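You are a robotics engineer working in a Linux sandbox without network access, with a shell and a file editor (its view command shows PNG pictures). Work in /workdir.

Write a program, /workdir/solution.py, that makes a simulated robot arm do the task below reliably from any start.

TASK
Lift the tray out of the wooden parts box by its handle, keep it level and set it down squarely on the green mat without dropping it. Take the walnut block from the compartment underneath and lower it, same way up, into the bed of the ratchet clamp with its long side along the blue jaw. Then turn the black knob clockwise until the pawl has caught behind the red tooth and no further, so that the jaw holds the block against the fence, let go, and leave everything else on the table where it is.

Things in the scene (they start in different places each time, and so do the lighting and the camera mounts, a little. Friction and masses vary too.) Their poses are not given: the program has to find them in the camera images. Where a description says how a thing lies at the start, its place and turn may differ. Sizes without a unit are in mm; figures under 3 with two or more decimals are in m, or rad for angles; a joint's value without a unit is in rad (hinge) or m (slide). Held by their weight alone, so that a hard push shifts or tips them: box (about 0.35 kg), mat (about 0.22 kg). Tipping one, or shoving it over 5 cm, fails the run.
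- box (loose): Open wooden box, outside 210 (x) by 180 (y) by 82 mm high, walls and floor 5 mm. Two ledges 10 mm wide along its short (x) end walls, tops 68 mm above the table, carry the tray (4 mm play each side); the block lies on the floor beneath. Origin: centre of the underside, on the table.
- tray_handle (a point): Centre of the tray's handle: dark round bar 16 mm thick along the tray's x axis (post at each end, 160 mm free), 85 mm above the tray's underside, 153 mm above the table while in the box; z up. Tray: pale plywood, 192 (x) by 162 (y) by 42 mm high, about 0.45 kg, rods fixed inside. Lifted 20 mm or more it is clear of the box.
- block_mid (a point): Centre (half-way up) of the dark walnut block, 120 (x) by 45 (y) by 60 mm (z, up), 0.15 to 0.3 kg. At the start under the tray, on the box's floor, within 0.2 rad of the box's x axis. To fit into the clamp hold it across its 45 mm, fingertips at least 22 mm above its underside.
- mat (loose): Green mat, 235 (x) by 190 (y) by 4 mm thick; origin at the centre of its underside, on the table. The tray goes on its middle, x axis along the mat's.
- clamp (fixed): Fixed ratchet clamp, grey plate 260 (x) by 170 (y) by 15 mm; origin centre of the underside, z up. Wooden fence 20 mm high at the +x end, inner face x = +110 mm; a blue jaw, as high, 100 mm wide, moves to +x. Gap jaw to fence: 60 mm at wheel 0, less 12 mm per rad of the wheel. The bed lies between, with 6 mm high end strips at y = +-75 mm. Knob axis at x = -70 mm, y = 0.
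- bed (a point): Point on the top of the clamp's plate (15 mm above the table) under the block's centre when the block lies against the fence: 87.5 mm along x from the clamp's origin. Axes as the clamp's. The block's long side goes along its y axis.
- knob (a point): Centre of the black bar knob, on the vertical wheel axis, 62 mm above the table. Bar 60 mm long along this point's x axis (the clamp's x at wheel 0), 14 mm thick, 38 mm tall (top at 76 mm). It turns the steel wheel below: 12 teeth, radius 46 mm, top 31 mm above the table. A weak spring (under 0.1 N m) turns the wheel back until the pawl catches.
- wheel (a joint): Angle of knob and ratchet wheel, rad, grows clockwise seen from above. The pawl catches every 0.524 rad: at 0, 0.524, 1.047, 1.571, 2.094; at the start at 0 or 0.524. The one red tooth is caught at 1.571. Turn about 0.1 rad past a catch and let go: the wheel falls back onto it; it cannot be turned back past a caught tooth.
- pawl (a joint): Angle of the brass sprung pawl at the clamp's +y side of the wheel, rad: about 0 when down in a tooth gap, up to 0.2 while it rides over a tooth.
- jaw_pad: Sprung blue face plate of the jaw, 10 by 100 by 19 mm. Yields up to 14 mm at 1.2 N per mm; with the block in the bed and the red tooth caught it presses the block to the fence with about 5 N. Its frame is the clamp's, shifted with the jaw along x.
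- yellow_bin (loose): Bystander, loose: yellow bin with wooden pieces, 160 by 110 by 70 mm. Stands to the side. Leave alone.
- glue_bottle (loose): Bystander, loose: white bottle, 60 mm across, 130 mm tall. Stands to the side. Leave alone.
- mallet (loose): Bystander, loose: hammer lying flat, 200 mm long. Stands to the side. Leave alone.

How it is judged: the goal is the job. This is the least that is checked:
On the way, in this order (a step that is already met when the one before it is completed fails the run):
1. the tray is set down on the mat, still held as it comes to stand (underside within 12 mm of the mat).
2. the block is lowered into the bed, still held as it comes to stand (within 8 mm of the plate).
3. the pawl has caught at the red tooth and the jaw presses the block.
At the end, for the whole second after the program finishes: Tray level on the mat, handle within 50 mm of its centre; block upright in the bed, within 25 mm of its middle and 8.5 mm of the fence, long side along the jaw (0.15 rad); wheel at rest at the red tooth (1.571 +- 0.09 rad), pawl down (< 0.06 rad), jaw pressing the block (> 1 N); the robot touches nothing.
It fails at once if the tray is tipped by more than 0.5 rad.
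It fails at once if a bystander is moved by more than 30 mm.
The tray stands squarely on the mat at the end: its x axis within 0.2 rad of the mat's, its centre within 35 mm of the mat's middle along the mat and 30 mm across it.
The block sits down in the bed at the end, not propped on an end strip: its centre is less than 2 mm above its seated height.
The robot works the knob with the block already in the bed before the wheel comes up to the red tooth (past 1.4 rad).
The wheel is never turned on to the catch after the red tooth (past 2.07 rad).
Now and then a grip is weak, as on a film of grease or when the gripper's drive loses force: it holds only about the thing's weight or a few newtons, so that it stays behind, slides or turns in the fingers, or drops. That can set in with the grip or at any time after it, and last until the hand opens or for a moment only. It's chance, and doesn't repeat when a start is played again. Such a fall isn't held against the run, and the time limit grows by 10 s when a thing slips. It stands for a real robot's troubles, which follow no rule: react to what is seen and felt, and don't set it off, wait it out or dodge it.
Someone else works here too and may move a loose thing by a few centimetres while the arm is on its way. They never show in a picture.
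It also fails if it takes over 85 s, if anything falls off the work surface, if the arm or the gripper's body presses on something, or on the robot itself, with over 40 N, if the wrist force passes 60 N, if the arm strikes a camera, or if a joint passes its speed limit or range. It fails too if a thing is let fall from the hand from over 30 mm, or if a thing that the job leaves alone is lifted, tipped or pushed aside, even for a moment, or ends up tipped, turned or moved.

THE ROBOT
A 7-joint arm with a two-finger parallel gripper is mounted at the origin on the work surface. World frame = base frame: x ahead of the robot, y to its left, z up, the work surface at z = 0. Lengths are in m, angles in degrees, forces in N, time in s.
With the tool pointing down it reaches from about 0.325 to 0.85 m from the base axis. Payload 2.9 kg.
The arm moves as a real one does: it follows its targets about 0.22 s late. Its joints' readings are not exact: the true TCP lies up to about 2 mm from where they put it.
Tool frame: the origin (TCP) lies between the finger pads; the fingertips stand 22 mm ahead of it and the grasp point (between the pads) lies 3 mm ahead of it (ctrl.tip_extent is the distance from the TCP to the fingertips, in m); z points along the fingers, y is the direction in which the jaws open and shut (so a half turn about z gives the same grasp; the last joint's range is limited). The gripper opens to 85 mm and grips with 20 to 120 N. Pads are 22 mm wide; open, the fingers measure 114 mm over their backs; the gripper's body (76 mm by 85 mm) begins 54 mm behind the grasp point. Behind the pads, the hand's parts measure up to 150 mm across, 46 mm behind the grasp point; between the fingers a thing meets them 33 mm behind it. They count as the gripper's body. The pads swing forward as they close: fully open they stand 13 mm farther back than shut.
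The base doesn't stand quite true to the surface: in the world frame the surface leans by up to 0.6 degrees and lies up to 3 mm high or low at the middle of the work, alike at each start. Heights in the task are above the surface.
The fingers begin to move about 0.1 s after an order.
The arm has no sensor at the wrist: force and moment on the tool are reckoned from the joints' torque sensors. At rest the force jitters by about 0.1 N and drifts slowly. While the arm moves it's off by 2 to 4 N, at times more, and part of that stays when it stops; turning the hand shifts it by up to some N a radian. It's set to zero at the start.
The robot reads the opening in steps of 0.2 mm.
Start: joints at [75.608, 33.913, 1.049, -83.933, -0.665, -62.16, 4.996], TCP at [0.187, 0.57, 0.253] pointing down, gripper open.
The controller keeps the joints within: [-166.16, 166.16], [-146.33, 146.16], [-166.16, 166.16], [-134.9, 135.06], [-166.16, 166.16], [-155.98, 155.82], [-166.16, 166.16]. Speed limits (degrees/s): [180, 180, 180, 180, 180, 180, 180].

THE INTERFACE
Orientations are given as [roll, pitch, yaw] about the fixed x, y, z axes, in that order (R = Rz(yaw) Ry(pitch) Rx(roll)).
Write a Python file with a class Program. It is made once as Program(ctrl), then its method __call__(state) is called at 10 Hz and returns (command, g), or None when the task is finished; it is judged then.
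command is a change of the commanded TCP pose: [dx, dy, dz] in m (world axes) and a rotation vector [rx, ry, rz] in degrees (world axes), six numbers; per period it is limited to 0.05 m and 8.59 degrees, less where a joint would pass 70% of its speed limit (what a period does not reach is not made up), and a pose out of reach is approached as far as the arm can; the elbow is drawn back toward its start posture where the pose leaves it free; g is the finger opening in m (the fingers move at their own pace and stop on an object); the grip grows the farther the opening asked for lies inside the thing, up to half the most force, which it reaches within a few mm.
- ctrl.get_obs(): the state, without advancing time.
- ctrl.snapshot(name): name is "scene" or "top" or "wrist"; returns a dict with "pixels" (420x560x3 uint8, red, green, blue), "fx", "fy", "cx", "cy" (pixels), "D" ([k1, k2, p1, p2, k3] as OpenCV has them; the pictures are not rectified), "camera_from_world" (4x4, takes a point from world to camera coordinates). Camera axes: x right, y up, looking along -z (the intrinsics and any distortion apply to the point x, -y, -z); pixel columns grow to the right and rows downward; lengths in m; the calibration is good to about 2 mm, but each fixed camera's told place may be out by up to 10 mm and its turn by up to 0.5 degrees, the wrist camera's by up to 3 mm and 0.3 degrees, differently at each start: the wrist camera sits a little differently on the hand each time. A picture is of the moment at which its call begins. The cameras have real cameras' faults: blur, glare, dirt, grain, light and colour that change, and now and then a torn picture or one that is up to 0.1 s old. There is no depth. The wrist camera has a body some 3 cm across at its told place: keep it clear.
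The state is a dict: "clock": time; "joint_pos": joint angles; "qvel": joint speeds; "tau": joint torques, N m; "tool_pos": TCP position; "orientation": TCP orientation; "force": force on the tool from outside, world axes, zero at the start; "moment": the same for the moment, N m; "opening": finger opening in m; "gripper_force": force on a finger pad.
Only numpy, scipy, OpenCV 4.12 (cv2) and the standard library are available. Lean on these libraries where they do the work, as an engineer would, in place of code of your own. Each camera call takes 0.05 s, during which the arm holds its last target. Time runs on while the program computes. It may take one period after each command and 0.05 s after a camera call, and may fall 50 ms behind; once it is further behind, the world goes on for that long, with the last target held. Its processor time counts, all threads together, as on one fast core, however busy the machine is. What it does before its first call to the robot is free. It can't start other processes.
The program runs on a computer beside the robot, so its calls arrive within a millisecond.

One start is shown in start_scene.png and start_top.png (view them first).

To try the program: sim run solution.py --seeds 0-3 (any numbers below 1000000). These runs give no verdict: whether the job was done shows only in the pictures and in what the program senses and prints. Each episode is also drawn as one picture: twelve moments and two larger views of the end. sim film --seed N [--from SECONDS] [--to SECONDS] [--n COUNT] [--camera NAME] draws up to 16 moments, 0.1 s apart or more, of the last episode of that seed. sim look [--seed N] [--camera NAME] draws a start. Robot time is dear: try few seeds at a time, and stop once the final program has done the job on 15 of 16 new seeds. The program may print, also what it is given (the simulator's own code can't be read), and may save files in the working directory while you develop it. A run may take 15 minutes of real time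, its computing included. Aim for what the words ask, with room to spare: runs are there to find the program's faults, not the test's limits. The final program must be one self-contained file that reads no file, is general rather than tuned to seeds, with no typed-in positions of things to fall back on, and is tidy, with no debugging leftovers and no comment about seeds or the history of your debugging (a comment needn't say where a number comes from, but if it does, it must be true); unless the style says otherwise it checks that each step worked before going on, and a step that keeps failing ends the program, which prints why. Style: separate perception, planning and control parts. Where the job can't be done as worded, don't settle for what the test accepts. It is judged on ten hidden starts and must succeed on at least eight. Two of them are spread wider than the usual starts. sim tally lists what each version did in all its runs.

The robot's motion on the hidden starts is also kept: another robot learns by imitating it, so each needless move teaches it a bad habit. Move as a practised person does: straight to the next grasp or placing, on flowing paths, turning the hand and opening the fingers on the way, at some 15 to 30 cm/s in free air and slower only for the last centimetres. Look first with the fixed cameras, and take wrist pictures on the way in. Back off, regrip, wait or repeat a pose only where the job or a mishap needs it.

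View /workdir/start_scene.png

View /workdir/start_top.png

```bash
cd /workdir; ls -la; sim --help; sim run --help; sim look --help; sim film --help; nproc; python3 -c "import cv2,scipy,numpy;print(cv2.__version__,scipy.__version__,numpy.__version__)"
```

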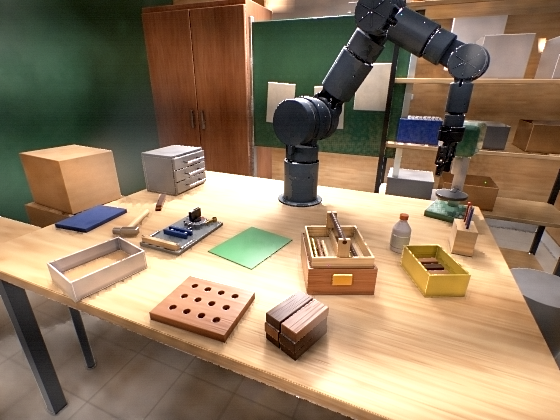

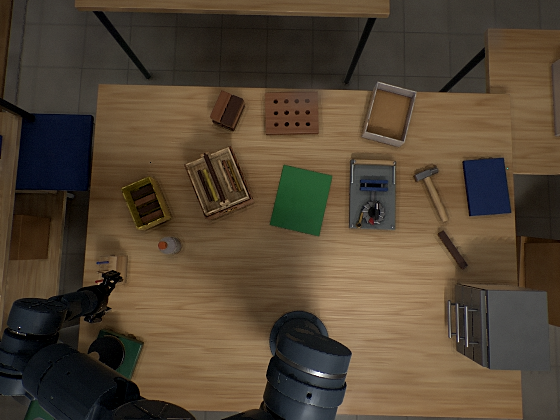

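```text
total 696
drwxr-xr-x  3 agent agent   4096 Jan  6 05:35 .
drwxr-xr-x 23 root  root    4096 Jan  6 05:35 ..
drwxr-xr-x  2 agent agent   4096 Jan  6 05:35 pics
-rw-r--r--  1 agent agent 359984 Jan  1  1970 start_scene.png
-rw-r--r--  1 agent agent 338382 Jan  1  1970 start_top.png
usage: sim [-h] {run,look,film,tally} ...

positional arguments:
  {run,look,film,tally}

options:
  -h, --help            show this help message and exit
usage: sim run [-h] [--seeds SEEDS] [--film] program

positional arguments:
  program

options:
  -h, --help     show this help message and exit
  --seeds SEEDS
  --film
usage: sim look [-h] [--seed SEED] [--camera CAMERA]

options:
  -h, --help       show this help message and exit
  --seed SEED
  --camera CAMERA
usage: sim film [-h] [--seed SEED] [--from START] [--to STOP] [--n N]
                [--camera CAMERA]

options:
  -h, --help       show this help message and exit
  --seed SEED
  --from START
  --to STOP
  --n N
  --camera CAMERA
4
4.12.0 1.16.1 2.3.5
```

```bash
cd /workdir; mkdir -p d; cat > cap.py <<'E'
import numpy as np, pickle, os, glob
class Program:
    def __init__(s, ctrl):
        s.c=ctrl
    def __call__(s, st):
        n=len(glob.glob('/workdir/d/s*.pkl'))
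        d={k:s.c.snapshot(k) for k in('top','scene','wrist')}
        d['top2']=s.c.snapshot('top');d['scene2']=s.c.snapshot('scene')
        d['st']=st
        pickle.dump(d,open(f'/workdir/d/s{n}.pkl','wb'))
        if n<2:
            np.set_printoptions(precision=4,suppress=True)
            print(st,s.c.tip_extent,[a for a in dir(s.c) if a[0]!='_'])
            for k in('top','scene','wrist'): print(k,{a:b for a,b in d[k].items() if a!='pixels'},np.linalg.inv(d[k]['camera_from_world']))
        return None
E
time sim run cap.py --seeds 0-11; ls d pics
```

```text
seed 0: ran (1.55 s)
  peaks (forces smoothed over 0.04 s; joint_speed as a share of its limit): {'wrist_N': 0.17, 'joint_speed': 0.0}
  printed:
    {'clock': 0.0, 'joint_pos': array([ 75.6144,  33.9208,   1.1458, -83.945 ,  -0.6013, -62.16  ,
             4.9963]), 'qvel': array([-0.486 , -0.1213, -0.3648,  0.0622,  0.0155,  0.2521,  0.0431]), 'tau': array([  -0.969 , -126.9334,   -7.1581,   39.8413,   -1.7951,   -0.0013,
              0.0415]), 'tool_pos': array([0.1862, 0.5704, 0.2529]), 'orientation': array([-179.8942,    0.028 ,   71.8493]), 'force': array([0., 0., 0.]), 'moment': array([-0.0021, -0.0014, -0.0032]), 'gripper_force': 0.0, 'opening': 0.085484} 0.022 ['PlanningError', 'get_obs', 'snapshot', 'tip_extent']
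    top {'fx': 362.78083333333336, 'fy': 362.78083333333336, 'cx': 279.5, 'cy': 209.5, 'D': array([-0.,  0.,  0.,  0.,  0.]), 'camera_from_world': array([[ 0.0082, -1.    , -0.0043,  0.0649],
           [ 0.9946,  0.0077,  0.1035, -0.4789],
           [-0.1035, -0.0051,  0.9946, -1.3181],
           [ 0.    ,  0.    ,  0.    ,  1.    ]])} [[ 0.0082  0.9946 -0.1035  0.3394]
     [-1.      0.0077 -0.0051  0.0618]
     [-0.0043  0.1035  0.9946  1.3608]
     [ 0.      0.      0.      1.    ]]
    scene {'fx': 305.08333333333337, 'fy': 305.08333333333337, 'cx': 279.7916666666667, 'cy': 209.79166666666666, 'D': array([0., 0., 0., 0., 0.]), 'camera_from_world': array([[-0.3725,  0.9279,  0.0172,  0.11  ],
           [-0.3736, -0.167 ,  0.9125,  0.0837],
           [ 0.8495,  0.3335,  0.4088, -1.4964],
           [ 0.    ,  0.    ,  0.    ,  1.    ]])} [[-0.3725 -0.3736  0.8495  1.3435]
     [ 0.9279 -0.167   0.3335  0.411 ]
     [ 0.0172  0.9125  0.4088  0.5335]
     [ 0.      0.      0.      1.    ]]
    wrist {'fx': 381.19374999999997, 'fy': 380.71250000000003, 'cx': 281.60875000000004, 'cy': 210.9, 'D': array([-0.0536,  0.0594, -0.0008, -0.    , -0.0202]), 'camera_from_world': array([[ 0.9503, -0.3114, -0.002 , -0.021 ],
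           [ 0.2986,  0.9129, -0.2784, -0.5405],
           [ 0.0885,  0.2639,  0.9605, -0.5455],
           [ 0.    ,  0.    ,  0.    ,  1.    ]])} [[ 0.9503  0.2986  0.0885  0.2296]
     [-0.3114  0.9129  0.2639  0.6309]
     [-0.002  -0.2784  0.9605  0.3734]
     [ 0.      0.      0.      1.    ]]
seed 1: ran (1.55 s)
  peaks (forces smoothed over 0.04 s; joint_speed as a share of its limit): {'wrist_N': 0.17, 'joint_speed': 0.0}
  printed:
    {'clock': 0.0, 'joint_pos': array([ 75.6145,  33.9209,   1.1457, -83.9451,  -0.6013, -62.1598,
             4.9961]), 'qvel': array([-0.4568, -0.0471,  0.0164,  0.2351,  0.0405,  0.1004,  0.1003]), 'tau': array([  -0.963 , -126.8885,   -7.1366,   39.8947,   -1.7551,    0.0159,
              0.0408]), 'tool_pos': array([0.1862, 0.5704, 0.2529]), 'orientation': array([-179.8943,    0.028 ,   71.8494]), 'force': array([0., 0., 0.]), 'moment': array([ 0.0031, -0.0072,  0.0021]), 'gripper_force': 0.0, 'opening': 0.085484} 0.022 ['PlanningError', 'get_obs', 'snapshot', 'tip_extent']
    top {'fx': 362.78083333333336, 'fy': 362.78083333333336, 'cx': 279.5, 'cy': 209.5, 'D': array([-0.,  0.,  0.,  0.,  0.]), 'camera_from_world': array([[ 0.0146, -0.9998,  0.0169,  0.0566],
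           [ 0.9941,  0.0163,  0.1073, -0.4767],
           [-0.1075,  0.0152,  0.9941, -1.2972],
           [ 0.    ,  0.    ,  0.    ,  1.    ]])} [[ 0.0146  0.9941 -0.1075  0.3336]
     [-0.9998  0.0163  0.0152  0.0841]
     [ 0.0169  0.1073  0.9941  1.3397]
     [ 0.      0.      0.      1.    ]]
    scene {'fx': 305.08333333333337, 'fy': 305.08333333333337, 'cx': 279.7916666666667, 'cy': 209.79166666666666, 'D': array([0., 0., 0., 0., 0.]), 'camera_from_world': array([[-0.3988,  0.917 , -0.0114,  0.1392],
           [-0.3989, -0.1623,  0.9025,  0.122 ],
           [ 0.8257,  0.3645,  0.4305, -1.4837],
           [ 0.    ,  0.    ,  0.    ,  1.    ]])} [[-0.3988 -0.3989  0.8257  1.3293]
     [ 0.917  -0.1623  0.3645  0.4329]
     [-0.0114  0.9025  0.4305  0.5303]
     [ 0.      0.      0.      1.    ]]
    wrist {'fx': 381.19374999999997, 'fy': 380.71250000000003, 'cx': 281.60875000000004, 'cy': 210.9, 'D': array([-0.0536,  0.0594, -0.0008, -0.    , -0.0202]), 'camera_from_world': array([[ 0.9503, -0.3114, -0.002 , -0.021 ],
           [ 0.2986,  0.9129, -0.2784, -0.5405],
           [ 0.0885,  0.2639,  0.9605, -0.5455],
           [ 0.    ,  0.    ,  0.    ,  1.    ]])} [[ 0.9503  0.2986  0.0885  0.2296]
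     [-0.3114  0.9129  0.2639  0.6309]
     [-0.002  -0.2784  0.9605  0.3734]
     [ 0.      0.      0.      1.    ]]
seed 2: ran (1.55 s)
  peaks (forces smoothed over 0.04 s; joint_speed as a share of its limit): {'wrist_N': 0.17, 'joint_speed': 0.0}
  printed:
    {'clock': 0.0, 'joint_pos': array([ 75.6146,  33.9209,   1.1458, -83.945 ,  -0.6014, -62.1597,
             4.9962]), 'qvel': array([-0.1617,  0.0326, -0.0796, -0.0834,  0.0159, -0.0015,  0.0386]), 'tau': array([  -0.9698, -126.9297,   -7.2036,   39.8408,   -1.7828,    0.0017,
             -0.0071]), 'tool_pos': array([0.1862, 0.5704, 0.2529]), 'orientation': array([-179.8943,    0.0278,   71.8496]), 'force': array([0., 0., 0.]), 'moment': array([ 0.0008,  0.0041, -0.0022]), 'gripper_force': 0.0, 'opening': 0.085484} 0.022 ['PlanningError', 'get_obs', 'snapshot', 'tip_extent']
    top {'fx': 362.78083333333336, 'fy': 362.78083333333336, 'cx': 279.5, 'cy': 209.5, 'D': array([-0.,  0.,  0.,  0.,  0.]), 'camera_from_world': array([[ 0.0015, -0.9994, -0.0332,  0.0976],
           [ 0.9947, -0.0019,  0.1031, -0.4718],
           [-0.1031, -0.0331,  0.9941, -1.301 ],
           [ 0.    ,  0.    ,  0.    ,  1.    ]])} [[ 0.0015  0.9947 -0.1031  0.335 ]
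     [-0.9994 -0.0019 -0.0331  0.0535]
     [-0.0332  0.1031  0.9941  1.3453]
     [ 0.      0.      0.      1.    ]]
    scene {'fx': 305.08333333333337, 'fy': 305.08333333333337, 'cx': 279.7916666666667, 'cy': 209.79166666666666, 'D': array([0., 0., 0., 0., 0.]), 'camera_from_world': array([[-0.3999,  0.9162,  0.027 ,  0.108 ],
           [-0.359 , -0.1837,  0.9151,  0.0731],
           [ 0.8433,  0.3562,  0.4024, -1.4766],
           [ 0.    ,  0.    ,  0.    ,  1.    ]])} [[-0.3999 -0.359   0.8433  1.3146]
     [ 0.9162 -0.1837  0.3562  0.4404]
     [ 0.027   0.9151  0.4024  0.5244]
     [ 0.      0.      0.      1.    ]]
    wrist {'fx': 381.19374999999997, 'fy': 380.71250000000003, 'cx': 281.60875000000004, 'cy': 210.9, 'D': array([-0.0536,  0.0594, -0.0008, -0.    , -0.0202]), 'camera_from_world': array([[ 0.9503, -0.3114, -0.002 , -0.021 ],
           [ 0.2986,  0.9129, -0.2784, -0.5405],
           [ 0.0885,  0.2639,  0.9605, -0.5455],
           [ 0.    ,  0.    ,  0.    ,  1.    ]])} [[ 0.9503  0.2986  0.0885  0.2296]
     [-0.3114  0.9129  0.2639  0.6309]
     [-0.002  -0.2784  0.9605  0.3734]
     [ 0.      0.      0.      1.    ]]
seed 3: ran (1.55 s)
  peaks (forces smoothed over 0.04 s; joint_speed as a share of its limit): {'wrist_N': 0.17, 'joint_speed': 0.0}
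  printed:
    {'clock': 0.0, 'joint_pos': array([ 75.6146,  33.9209,   1.1457, -83.945 ,  -0.6011, -62.1598,
             4.9962]), 'qvel': array([-0.266 ,  0.0721, -0.2387, -0.0369, -0.0809, -0.1728,  0.0125]), 'tau': array([  -0.9243, -126.9105,   -7.1802,   39.7999,   -1.7839,    0.0278,
              0.0501]), 'tool_pos': array([0.1862, 0.5704, 0.2529]), 'orientation': array([-179.8942,    0.0279,   71.8493]), 'force': array([0., 0., 0.]), 'moment': array([-0.0021, -0.0029, -0.0044]), 'gripper_force': 0.0, 'opening': 0.085484} 0.022 ['PlanningError', 'get_obs', 'snapshot', 'tip_extent']
    top {'fx': 362.78083333333336, 'fy': 362.78083333333336, 'cx': 279.5, 'cy': 209.5, 'D': array([-0.,  0.,  0.,  0.,  0.]), 'camera_from_world': array([[ 0.015 , -0.9999, -0.0059,  0.0527],
           [ 0.9977,  0.0146,  0.0665, -0.4551],
           [-0.0664, -0.0069,  0.9978, -1.3495],
           [ 0.    ,  0.    ,  0.    ,  1.    ]])} [[ 0.015   0.9977 -0.0664  0.3637]
     [-0.9999  0.0146 -0.0069  0.0501]
     [-0.0059  0.0665  0.9978  1.3771]
     [ 0.      0.      0.      1.    ]]
    scene {'fx': 305.08333333333337, 'fy': 305.08333333333337, 'cx': 279.7916666666667, 'cy': 209.79166666666666, 'D': array([0., 0., 0., 0., 0.]), 'camera_from_world': array([[-0.4087,  0.9127,  0.0007,  0.1419],
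           [-0.3541, -0.1593,  0.9216,  0.0582],
           [ 0.8412,  0.3764,  0.3882, -1.4912],
           [ 0.    ,  0.    ,  0.    ,  1.    ]])} [[-0.4087 -0.3541  0.8412  1.3329]
     [ 0.9127 -0.1593  0.3764  0.4411]
     [ 0.0007  0.9216  0.3882  0.5252]
     [ 0.      0.      0.      1.    ]]
    wrist {'fx': 381.19374999999997, 'fy': 380.71250000000003, 'cx': 281.60875000000004, 'cy': 210.9, 'D': array([-0.0536,  0.0594, -0.0008, -0.    , -0.0202]), 'camera_from_world': array([[ 0.9503, -0.3114, -0.002 , -0.021 ],
           [ 0.2986,  0.9129, -0.2784, -0.5405],
           [ 0.0885,  0.2639,  0.9605, -0.5455],
           [ 0.    ,  0.    ,  0.    ,  1.    ]])} [[ 0.9503  0.2986  0.0885  0.2296]
     [-0.3114  0.9129  0.2639  0.6309]
     [-0.002  -0.2784  0.9605  0.3734]
     [ 0.      0.      0.      1.    ]]
seed 4: ran (1.55 s)
  peaks (forces smoothed over 0.04 s; joint_speed as a share of its limit): {'wrist_N': 0.17, 'joint_speed': 0.0}
  printed:
    {'clock': 0.0, 'joint_pos': array([ 75.6145,  33.9209,   1.1457, -83.9449,  -0.6012, -62.1598,
             4.996 ]), 'qvel': array([-0.344 , -0.1273, -0.291 ,  0.1094, -0.0043, -0.0913,  0.012 ]), 'tau': array([  -0.9537, -126.966 ,   -7.1966,   39.8491,   -1.8043,    0.0608,
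             -0.0179]), 'tool_pos': array([0.1862, 0.5704, 0.2529]), 'orientation': array([-179.8942,    0.0279,   71.8496]), 'force': array([0., 0., 0.]), 'moment': array([ 0.0083, -0.0059,  0.0089]), 'gripper_force': 0.0, 'opening': 0.085484} 0.022 ['PlanningError', 'get_obs', 'snapshot', 'tip_extent']
    top {'fx': 362.78083333333336, 'fy': 362.78083333333336, 'cx': 279.5, 'cy': 209.5, 'D': array([-0.,  0.,  0.,  0.,  0.]), 'camera_from_world': array([[-0.0299, -0.9995, -0.0075,  0.0749],
           [ 0.9943, -0.0305,  0.1026, -0.4874],
           [-0.1028, -0.0044,  0.9947, -1.3179],
           [ 0.    ,  0.    ,  0.    ,  1.    ]])} [[-0.0299  0.9943 -0.1028  0.3513]
     [-0.9995 -0.0305 -0.0044  0.0543]
     [-0.0075  0.1026  0.9947  1.3615]
     [ 0.      0.      0.      1.    ]]
    scene {'fx': 305.08333333333337, 'fy': 305.08333333333337, 'cx': 279.7916666666667, 'cy': 209.79166666666666, 'D': array([0., 0., 0., 0., 0.]), 'camera_from_world': array([[-0.3849,  0.9226,  0.0259,  0.1112],
           [-0.3255, -0.162 ,  0.9316,  0.0242],
           [ 0.8636,  0.3502,  0.3627, -1.5114],
           [ 0.    ,  0.    ,  0.    ,  1.    ]])} [[-0.3849 -0.3255  0.8636  1.356 ]
     [ 0.9226 -0.162   0.3502  0.4306]
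     [ 0.0259  0.9316  0.3627  0.5228]
     [ 0.      0.      0.      1.    ]]
    wrist {'fx': 381.19374999999997, 'fy': 380.71250000000003, 'cx': 281.60875000000004, 'cy': 210.9, 'D': array([-0.0536,  0.0594, -0.0008, -0.    , -0.0202]), 'camera_from_world': array([[ 0.9503, -0.3114, -0.002 , -0.021 ],
           [ 0.2986,  0.9129, -0.2784, -0.5405],
           [ 0.0885,  0.2639,  0.9605, -0.5455],
           [ 0.    ,  0.    ,  0.    ,  1.    ]])} [[ 0.9503  0.2986  0.0885  0.2296]
     [-0.3114  0.9129  0.2639  0.6309]
     [-0.002  -0.2784  0.9605  0.3734]
     [ 0.      0.      0.      1.    ]]
seed 5: ran (1.55 s)
  peaks (forces smoothed over 0.04 s; joint_speed as a share of its limit): {'wrist_N': 0.17, 'joint_speed': 0.0}
  printed:
    {'clock': 0.0, 'joint_pos': array([ 75.6146,  33.9208,   1.1457, -83.9451,  -0.6012, -62.16  ,
             4.996 ]), 'qvel': array([-0.3842, -0.2157, -0.1385,  0.0591,  0.0071, -0.3033, -0.1038]), 'tau': array([  -0.935 , -126.9769,   -7.1555,   39.7792,   -1.8124,   -0.0094,
              0.0598]), 'tool_pos': array([0.1862, 0.5704, 0.2529]), 'orientation': array([-179.8943,    0.0281,   71.8496]), 'force': array([0., 0., 0.]), 'moment': array([-0.0007,  0.0019,  0.003 ]), 'gripper_force': 0.0, 'opening': 0.085484} 0.022 ['PlanningError', 'get_obs', 'snapshot', 'tip_extent']
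    top {'fx': 362.78083333333336, 'fy': 362.78083333333336, 'cx': 279.5, 'cy': 209.5, 'D': array([-0.,  0.,  0.,  0.,  0.]), 'camera_from_world': array([[-0.0096, -1.    ,  0.0016,  0.0628],
           [ 0.9954, -0.0094,  0.0957, -0.4687],
           [-0.0957,  0.0025,  0.9954, -1.3318],
           [ 0.    ,  0.    ,  0.    ,  1.    ]])} [[-0.0096  0.9954 -0.0957  0.3398]
     [-1.     -0.0094  0.0025  0.0617]
     [ 0.0016  0.0957  0.9954  1.3704]
     [ 0.      0.      0.      1.    ]]
    scene {'fx': 305.08333333333337, 'fy': 305.08333333333337, 'cx': 279.7916666666667, 'cy': 209.79166666666666, 'D': array([0., 0., 0., 0., 0.]), 'camera_from_world': array([[-0.4006,  0.9163,  0.0041,  0.1433],
           [-0.3491, -0.1567,  0.9239,  0.0537],
           [ 0.8472,  0.3687,  0.3826, -1.5125],
           [ 0.    ,  0.    ,  0.    ,  1.    ]])} [[-0.4006 -0.3491  0.8472  1.3575]
     [ 0.9163 -0.1567  0.3687  0.4347]
     [ 0.0041  0.9239  0.3826  0.5284]
     [ 0.      0.      0.      1.    ]]
    wrist {'fx': 381.19374999999997, 'fy': 380.71250000000003, 'cx': 281.60875000000004, 'cy': 210.9, 'D': array([-0.0536,  0.0594, -0.0008, -0.    , -0.0202]), 'camera_from_world': array([[ 0.9503, -0.3114, -0.002 , -0.021 ],
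           [ 0.2986,  0.9129, -0.2784, -0.5405],
           [ 0.0885,  0.2639,  0.9605, -0.5455],
           [ 0.    ,  0.    ,  0.    ,  1.    ]])} [[ 0.9503  0.2986  0.0885  0.2296]
     [-0.3114  0.9129  0.2639  0.6309]
     [-0.002  -0.2784  0.9605  0.3734]
     [ 0.      0.      0.      1.    ]]
seed 6: ran (1.55 s)
  peaks (forces smoothed over 0.04 s; joint_speed as a share of its limit): {'wrist_N': 0.17, 'joint_speed': 0.0}
  printed:
    {'clock': 0.0, 'joint_pos': array([ 75.6144,  33.9208,   1.1457, -83.945 ,  -0.6014, -62.1597,
             4.9962]), 'qvel': array([-0.2731, -0.1429, -0.2631,  0.1241, -0.0403, -0.1035,  0.0309]), 'tau': array([  -0.9157, -126.8908,   -7.1562,   39.8494,   -1.8323,    0.0247,
              0.0094]), 'tool_pos': array([0.1862, 0.5704, 0.2529]), 'orientation': array([-179.8944,    0.0277,   71.8494]), 'force': array([0., 0., 0.]), 'moment': array([0.0036, 0.0013, 0.0017]), 'gripper_force': 0.0, 'opening': 0.085484} 0.022 ['PlanningError', 'get_obs', 'snapshot', 'tip_extent']
    top {'fx': 362.78083333333336, 'fy': 362.78083333333336, 'cx': 279.5, 'cy': 209.5, 'D': array([-0.,  0.,  0.,  0.,  0.]), 'camera_from_world': array([[ 0.0201, -0.9997,  0.0108,  0.0467],
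           [ 0.9923,  0.0212,  0.1221, -0.4921],
           [-0.1223,  0.0082,  0.9925, -1.2903],
           [ 0.    ,  0.    ,  0.    ,  1.    ]])} [[ 0.0201  0.9923 -0.1223  0.3296]
     [-0.9997  0.0212  0.0082  0.0678]
     [ 0.0108  0.1221  0.9925  1.3401]
     [ 0.      0.      0.      1.    ]]
    scene {'fx': 305.08333333333337, 'fy': 305.08333333333337, 'cx': 279.7916666666667, 'cy': 209.79166666666666, 'D': array([0., 0., 0., 0., 0.]), 'camera_from_world': array([[-0.3976,  0.9173,  0.0203,  0.1187],
           [-0.3687, -0.18  ,  0.9119,  0.0854],
           [ 0.8402,  0.3551,  0.4098, -1.5089],
           [ 0.    ,  0.    ,  0.    ,  1.    ]])} [[-0.3976 -0.3687  0.8402  1.3465]
     [ 0.9173 -0.18    0.3551  0.4423]
     [ 0.0203  0.9119  0.4098  0.538 ]
     [ 0.      0.      0.      1.    ]]
    wrist {'fx': 381.19374999999997, 'fy': 380.71250000000003, 'cx': 281.60875000000004, 'cy': 210.9, 'D': array([-0.0536,  0.0594, -0.0008, -0.    , -0.0202]), 'camera_from_world': array([[ 0.9503, -0.3114, -0.002 , -0.021 ],
           [ 0.2986,  0.9129, -0.2784, -0.5405],
           [ 0.0885,  0.2639,  0.9605, -0.5455],
           [ 0.    ,  0.    ,  0.    ,  1.    ]])} [[ 0.9503  0.2986  0.0885  0.2296]
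     [-0.3114  0.9129  0.2639  0.6309]
     [-0.002  -0.2784  0.9605  0.3734]
     [ 0.      0.      0.      1.    ]]
seed 7: ran (1.55 s)
  peaks (forces smoothed over 0.04 s; joint_speed as a share of its limit): {'wrist_N': 0.17, 'joint_speed': 0.0}
  printed:
    {'clock': 0.0, 'joint_pos': array([ 75.6144,  33.9209,   1.1457, -83.9452,  -0.6012, -62.1599,
             4.9962]), 'qvel': array([-0.2772, -0.021 , -0.0353, -0.0523, -0.0073,  0.0269, -0.0628]), 'tau': array([  -0.877 , -126.9608,   -7.2308,   39.8909,   -1.8076,   -0.0496,
              0.0447]), 'tool_pos': array([0.1862, 0.5704, 0.2529]), 'orientation': array([-179.8943,    0.0282,   71.8493]), 'force': array([0., 0., 0.]), 'moment': array([-0.0044,  0.003 ,  0.008 ]), 'gripper_force': 0.0, 'opening': 0.085484} 0.022 ['PlanningError', 'get_obs', 'snapshot', 'tip_extent']
    top {'fx': 362.78083333333336, 'fy': 362.78083333333336, 'cx': 279.5, 'cy': 209.5, 'D': array([-0.,  0.,  0.,  0.,  0.]), 'camera_from_world': array([[ 0.0315, -0.9994, -0.0156,  0.0722],
           [ 0.9919,  0.0293,  0.1232, -0.4831],
           [-0.1227, -0.0194,  0.9923, -1.2986],
           [ 0.    ,  0.    ,  0.    ,  1.    ]])} [[ 0.0315  0.9919 -0.1227  0.3175]
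     [-0.9994  0.0293 -0.0194  0.0612]
     [-0.0156  0.1232  0.9923  1.3492]
     [ 0.      0.      0.      1.    ]]
    scene {'fx': 305.08333333333337, 'fy': 305.08333333333337, 'cx': 279.7916666666667, 'cy': 209.79166666666666, 'D': array([0., 0., 0., 0., 0.]), 'camera_from_world': array([[-0.3793,  0.9252, -0.0155,  0.1182],
           [-0.3754, -0.1385,  0.9165,  0.0887],
           [ 0.8457,  0.3534,  0.3998, -1.4653],
           [ 0.    ,  0.    ,  0.    ,  1.    ]])} [[-0.3793 -0.3754  0.8457  1.3174]
     [ 0.9252 -0.1385  0.3534  0.4208]
     [-0.0155  0.9165  0.3998  0.5064]
     [ 0.      0.      0.      1.    ]]
    wrist {'fx': 381.19374999999997, 'fy': 380.71250000000003, 'cx': 281.60875000000004, 'cy': 210.9, 'D': array([-0.0536,  0.0594, -0.0008, -0.    , -0.0202]), 'camera_from_world': array([[ 0.9503, -0.3114, -0.002 , -0.021 ],
           [ 0.2986,  0.9129, -0.2784, -0.5405],
           [ 0.0885,  0.2639,  0.9605, -0.5455],
           [ 0.    ,  0.    ,  0.    ,  1.    ]])} [[ 0.9503  0.2986  0.0885  0.2296]
     [-0.3114  0.9129  0.2639  0.6309]
     [-0.002  -0.2784  0.9605  0.3734]
     [ 0.      0.      0.      1.    ]]
seed 8: ran (1.55 s)
  peaks (forces smoothed over 0.04 s; joint_speed as a share of its limit): {'wrist_N': 0.17, 'joint_speed': 0.0}
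seed 9: ran (1.55 s)
  peaks (forces smoothed over 0.04 s; joint_speed as a share of its limit): {'wrist_N': 0.17, 'joint_speed': 0.0}
seed 10: ran (1.55 s)
  peaks (forces smoothed over 0.04 s; joint_speed as a share of its limit): {'wrist_N': 0.17, 'joint_speed': 0.0}
seed 11: ran (1.55 s)
  peaks (forces smoothed over 0.04 s; joint_speed as a share of its limit): {'wrist_N': 0.17, 'joint_speed': 0.0}
12 run
d:
s0.pkl
s1.pkl
s2.pkl

pics:

real	0m13.647s
user	0m0.016s
sys	0m0.022s
```

```bash
cd /workdir; rm d/*; cat > cap.py <<'E'
import numpy as np, pickle
class Program:
    def __init__(s, ctrl):
        s.c=ctrl
    def __call__(s, st):
        d={k:s.c.snapshot(k) for k in('top','scene','wrist')}
        d['top2']=s.c.snapshot('top');d['scene2']=s.c.snapshot('scene')
        d['st']=st
        n=int(abs(d['top']['camera_from_world'][0,3])*1e7)
        print(n)
        pickle.dump(d,open(f'/workdir/d/s{n}.pkl','wb'))
        return None
E
sim run cap.py --seeds 0-15 > o.txt; grep -A3 ^seed o.txt | grep -v peaks | tr -d '\n' | head -c 1200; cat > ren.py <<'E'
import re,os
for s,n in re.findall(r'seed (\d+):.*?printed:\s+(\d+)',open('o.txt').read(),re.S): os.rename(f'd/s{n}.pkl',f'd/s{int(s):02d}.pkl')
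E
python3 ren.py; ls d pics; python3 -c "
import pickle,glob,cv2,numpy as np
D=[pickle.load(open(f,'rb')) for f in sorted(glob.glob('d/s*.pkl'))]
T=[d['top']['pixels'][50:330,70:510,::-1] for d in D]
cv2.imwrite('m_top.png',np.vstack([np.hstack(T[i:i+4]) for i in range(0,16,4)]))
T=[d['scene']['pixels'][120:400,60:500,::-1] for d in D]
cv2.imwrite('m_scene.png',np.vstack([np.hstack(T[i:i+4]) for i in range(0,16,4)]))
"
```

View /workdir/m_top.png

View /workdir/m_scene.png

```text
seed 0: ran (1.55 s)  printed:    649241seed 1: ran (1.55 s)  printed:    566140seed 2: ran (1.55 s)  printed:    975784seed 3: ran (1.55 s)  printed:    527438seed 4: ran (1.55 s)  printed:    749445seed 5: ran (1.55 s)  printed:    627586seed 6: ran (1.55 s)  printed:    467112seed 7: ran (1.55 s)  printed:    722064seed 8: ran (1.55 s)  printed:    577627seed 9: ran (1.55 s)  printed:    776748seed 10: ran (1.55 s)  printed:    1148086seed 11: ran (1.55 s)  printed:    890762seed 12: ran (1.55 s)  printed:    819786seed 13: ran (1.55 s)  printed:    951518seed 14: ran (1.55 s)  printed:    902381seed 15: ran (1.55 s)  printed:    831561d:
s00.pkl
s01.pkl
s02.pkl
s03.pkl
s04.pkl
s05.pkl
s06.pkl
s07.pkl
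s08.pkl
s09.pkl
s10.pkl
s11.pkl
s12.pkl
s13.pkl
s14.pkl
s15.pkl

pics:
```

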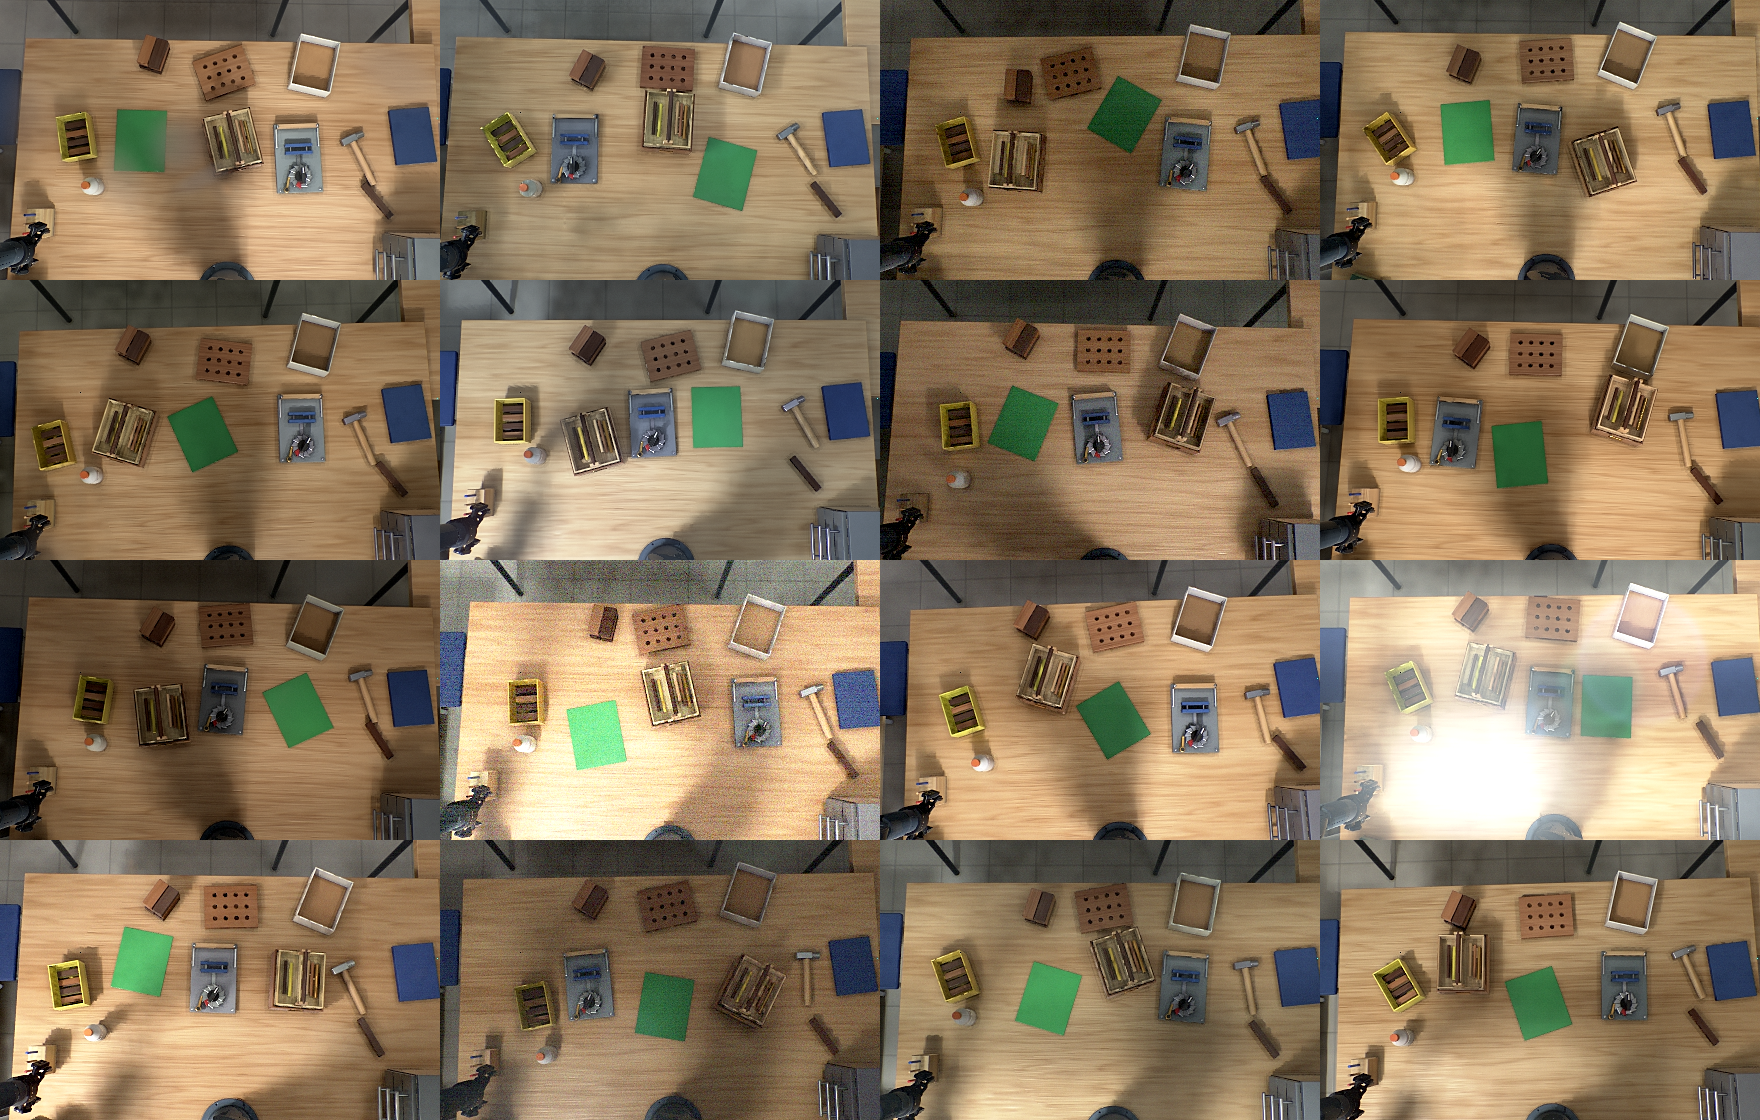

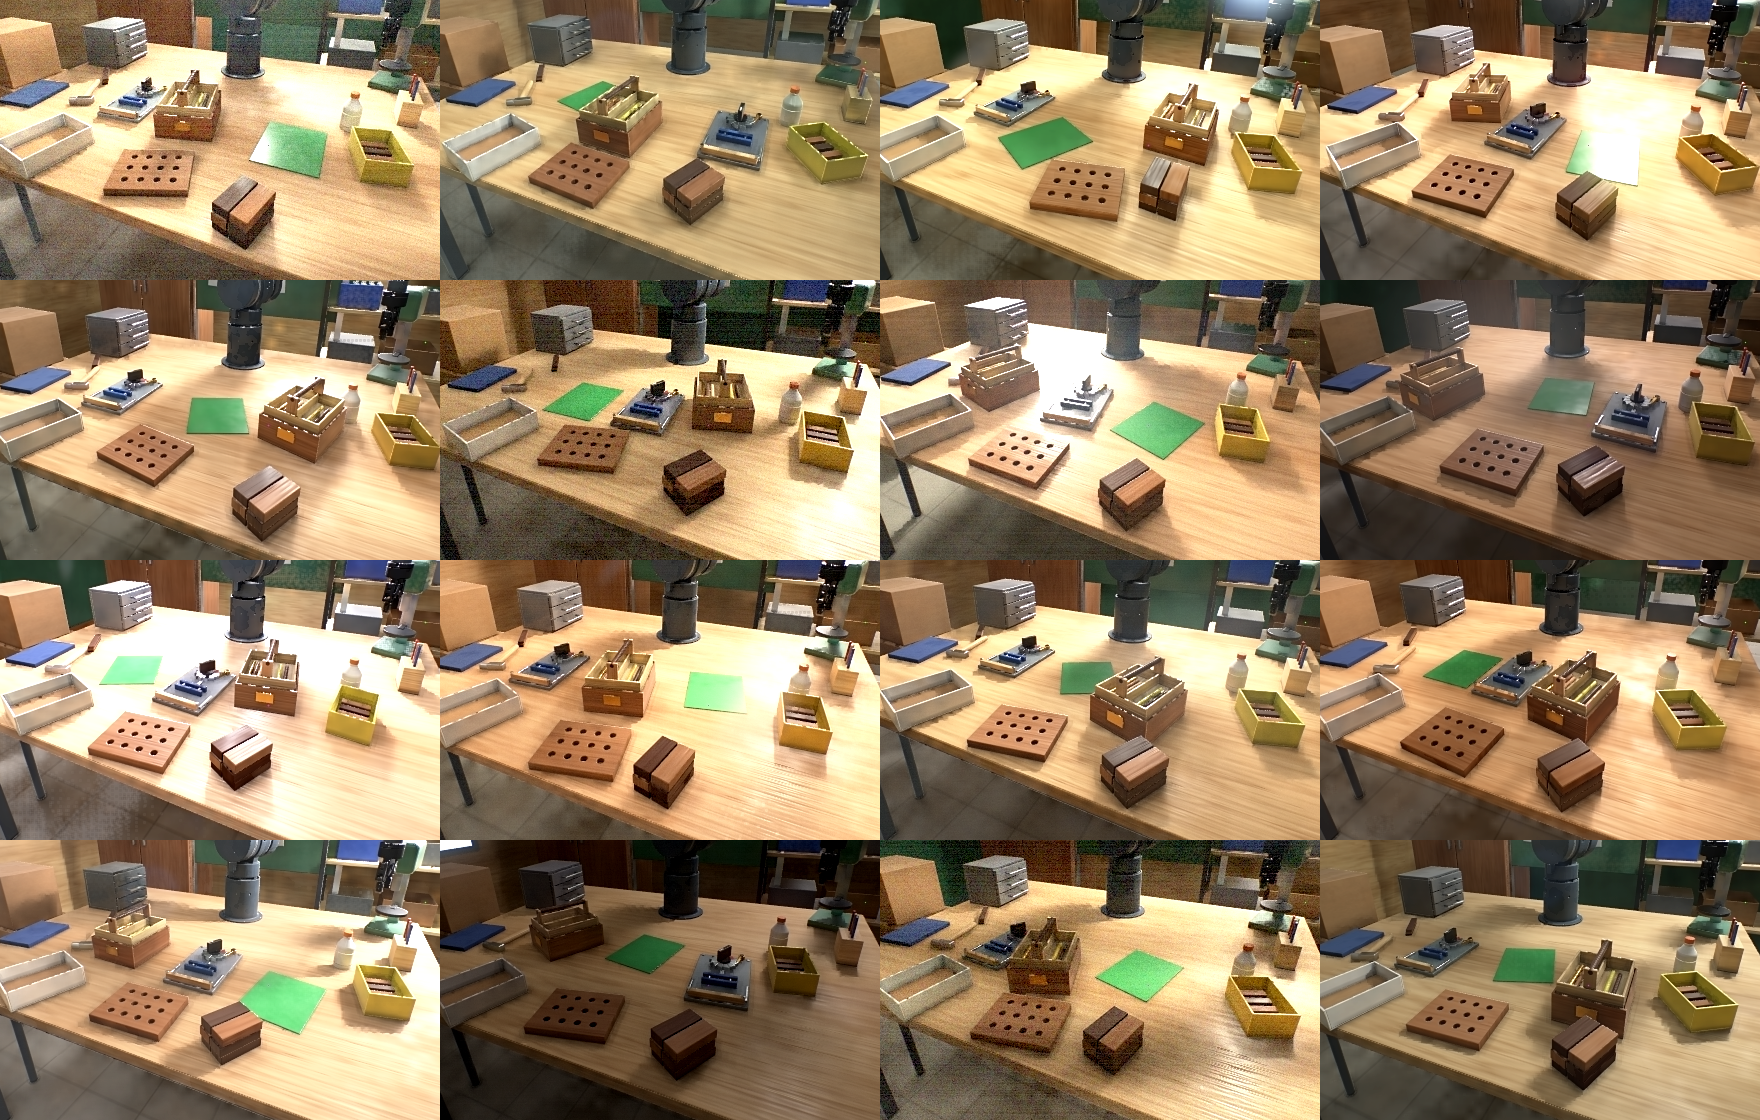

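```bash
cd /workdir; cat > u.py <<'E'
import pickle,glob,cv2,numpy as np
np.set_printoptions(precision=4,suppress=True,linewidth=160)
def proj(s,P):
    T=s['camera_from_world'];c=(P@T[:3,:3].T+T[:3,3])*[1,-1,-1]
    K=np.array([[s['fx'],0,s['cx']],[0,s['fy'],s['cy']],[0,0,1]])
    return cv2.projectPoints(c.reshape(-1,3),np.zeros(3),np.zeros(3),K,s['D'])[0].reshape(P.shape[:-1]+(2,))
def rect(s,x,y,yaw,z,hx,hy,res):
    a,b=np.meshgrid(np.arange(hx,-hx,-res),np.arange(hy,-hy,-res),indexing='ij')
    c,n=np.cos(yaw),np.sin(yaw)
    uv=proj(s,np.stack([x+c*a-n*b,y+n*a+c*b,a*0+z],-1)).astype('f4')
    return cv2.remap(s['pixels'],uv,None,cv2.INTER_CUBIC)[...,::-1].copy()
def grid(T,n):
    T=list(T)
    while len(T)%n:T.append(T[0]*0)
    return np.vstack([np.hstack(T[i:i+n]) for i in range(0,len(T),n)])
def load(f): return pickle.load(open(f,'rb'))
E
python3 -c "
from u import *
d=load('d/s12.pkl')
cv2.imwrite('a.png',rect(d['top'],.55,0,0,0.02,.2,.45,.0005))"
```

View /workdir/a.png

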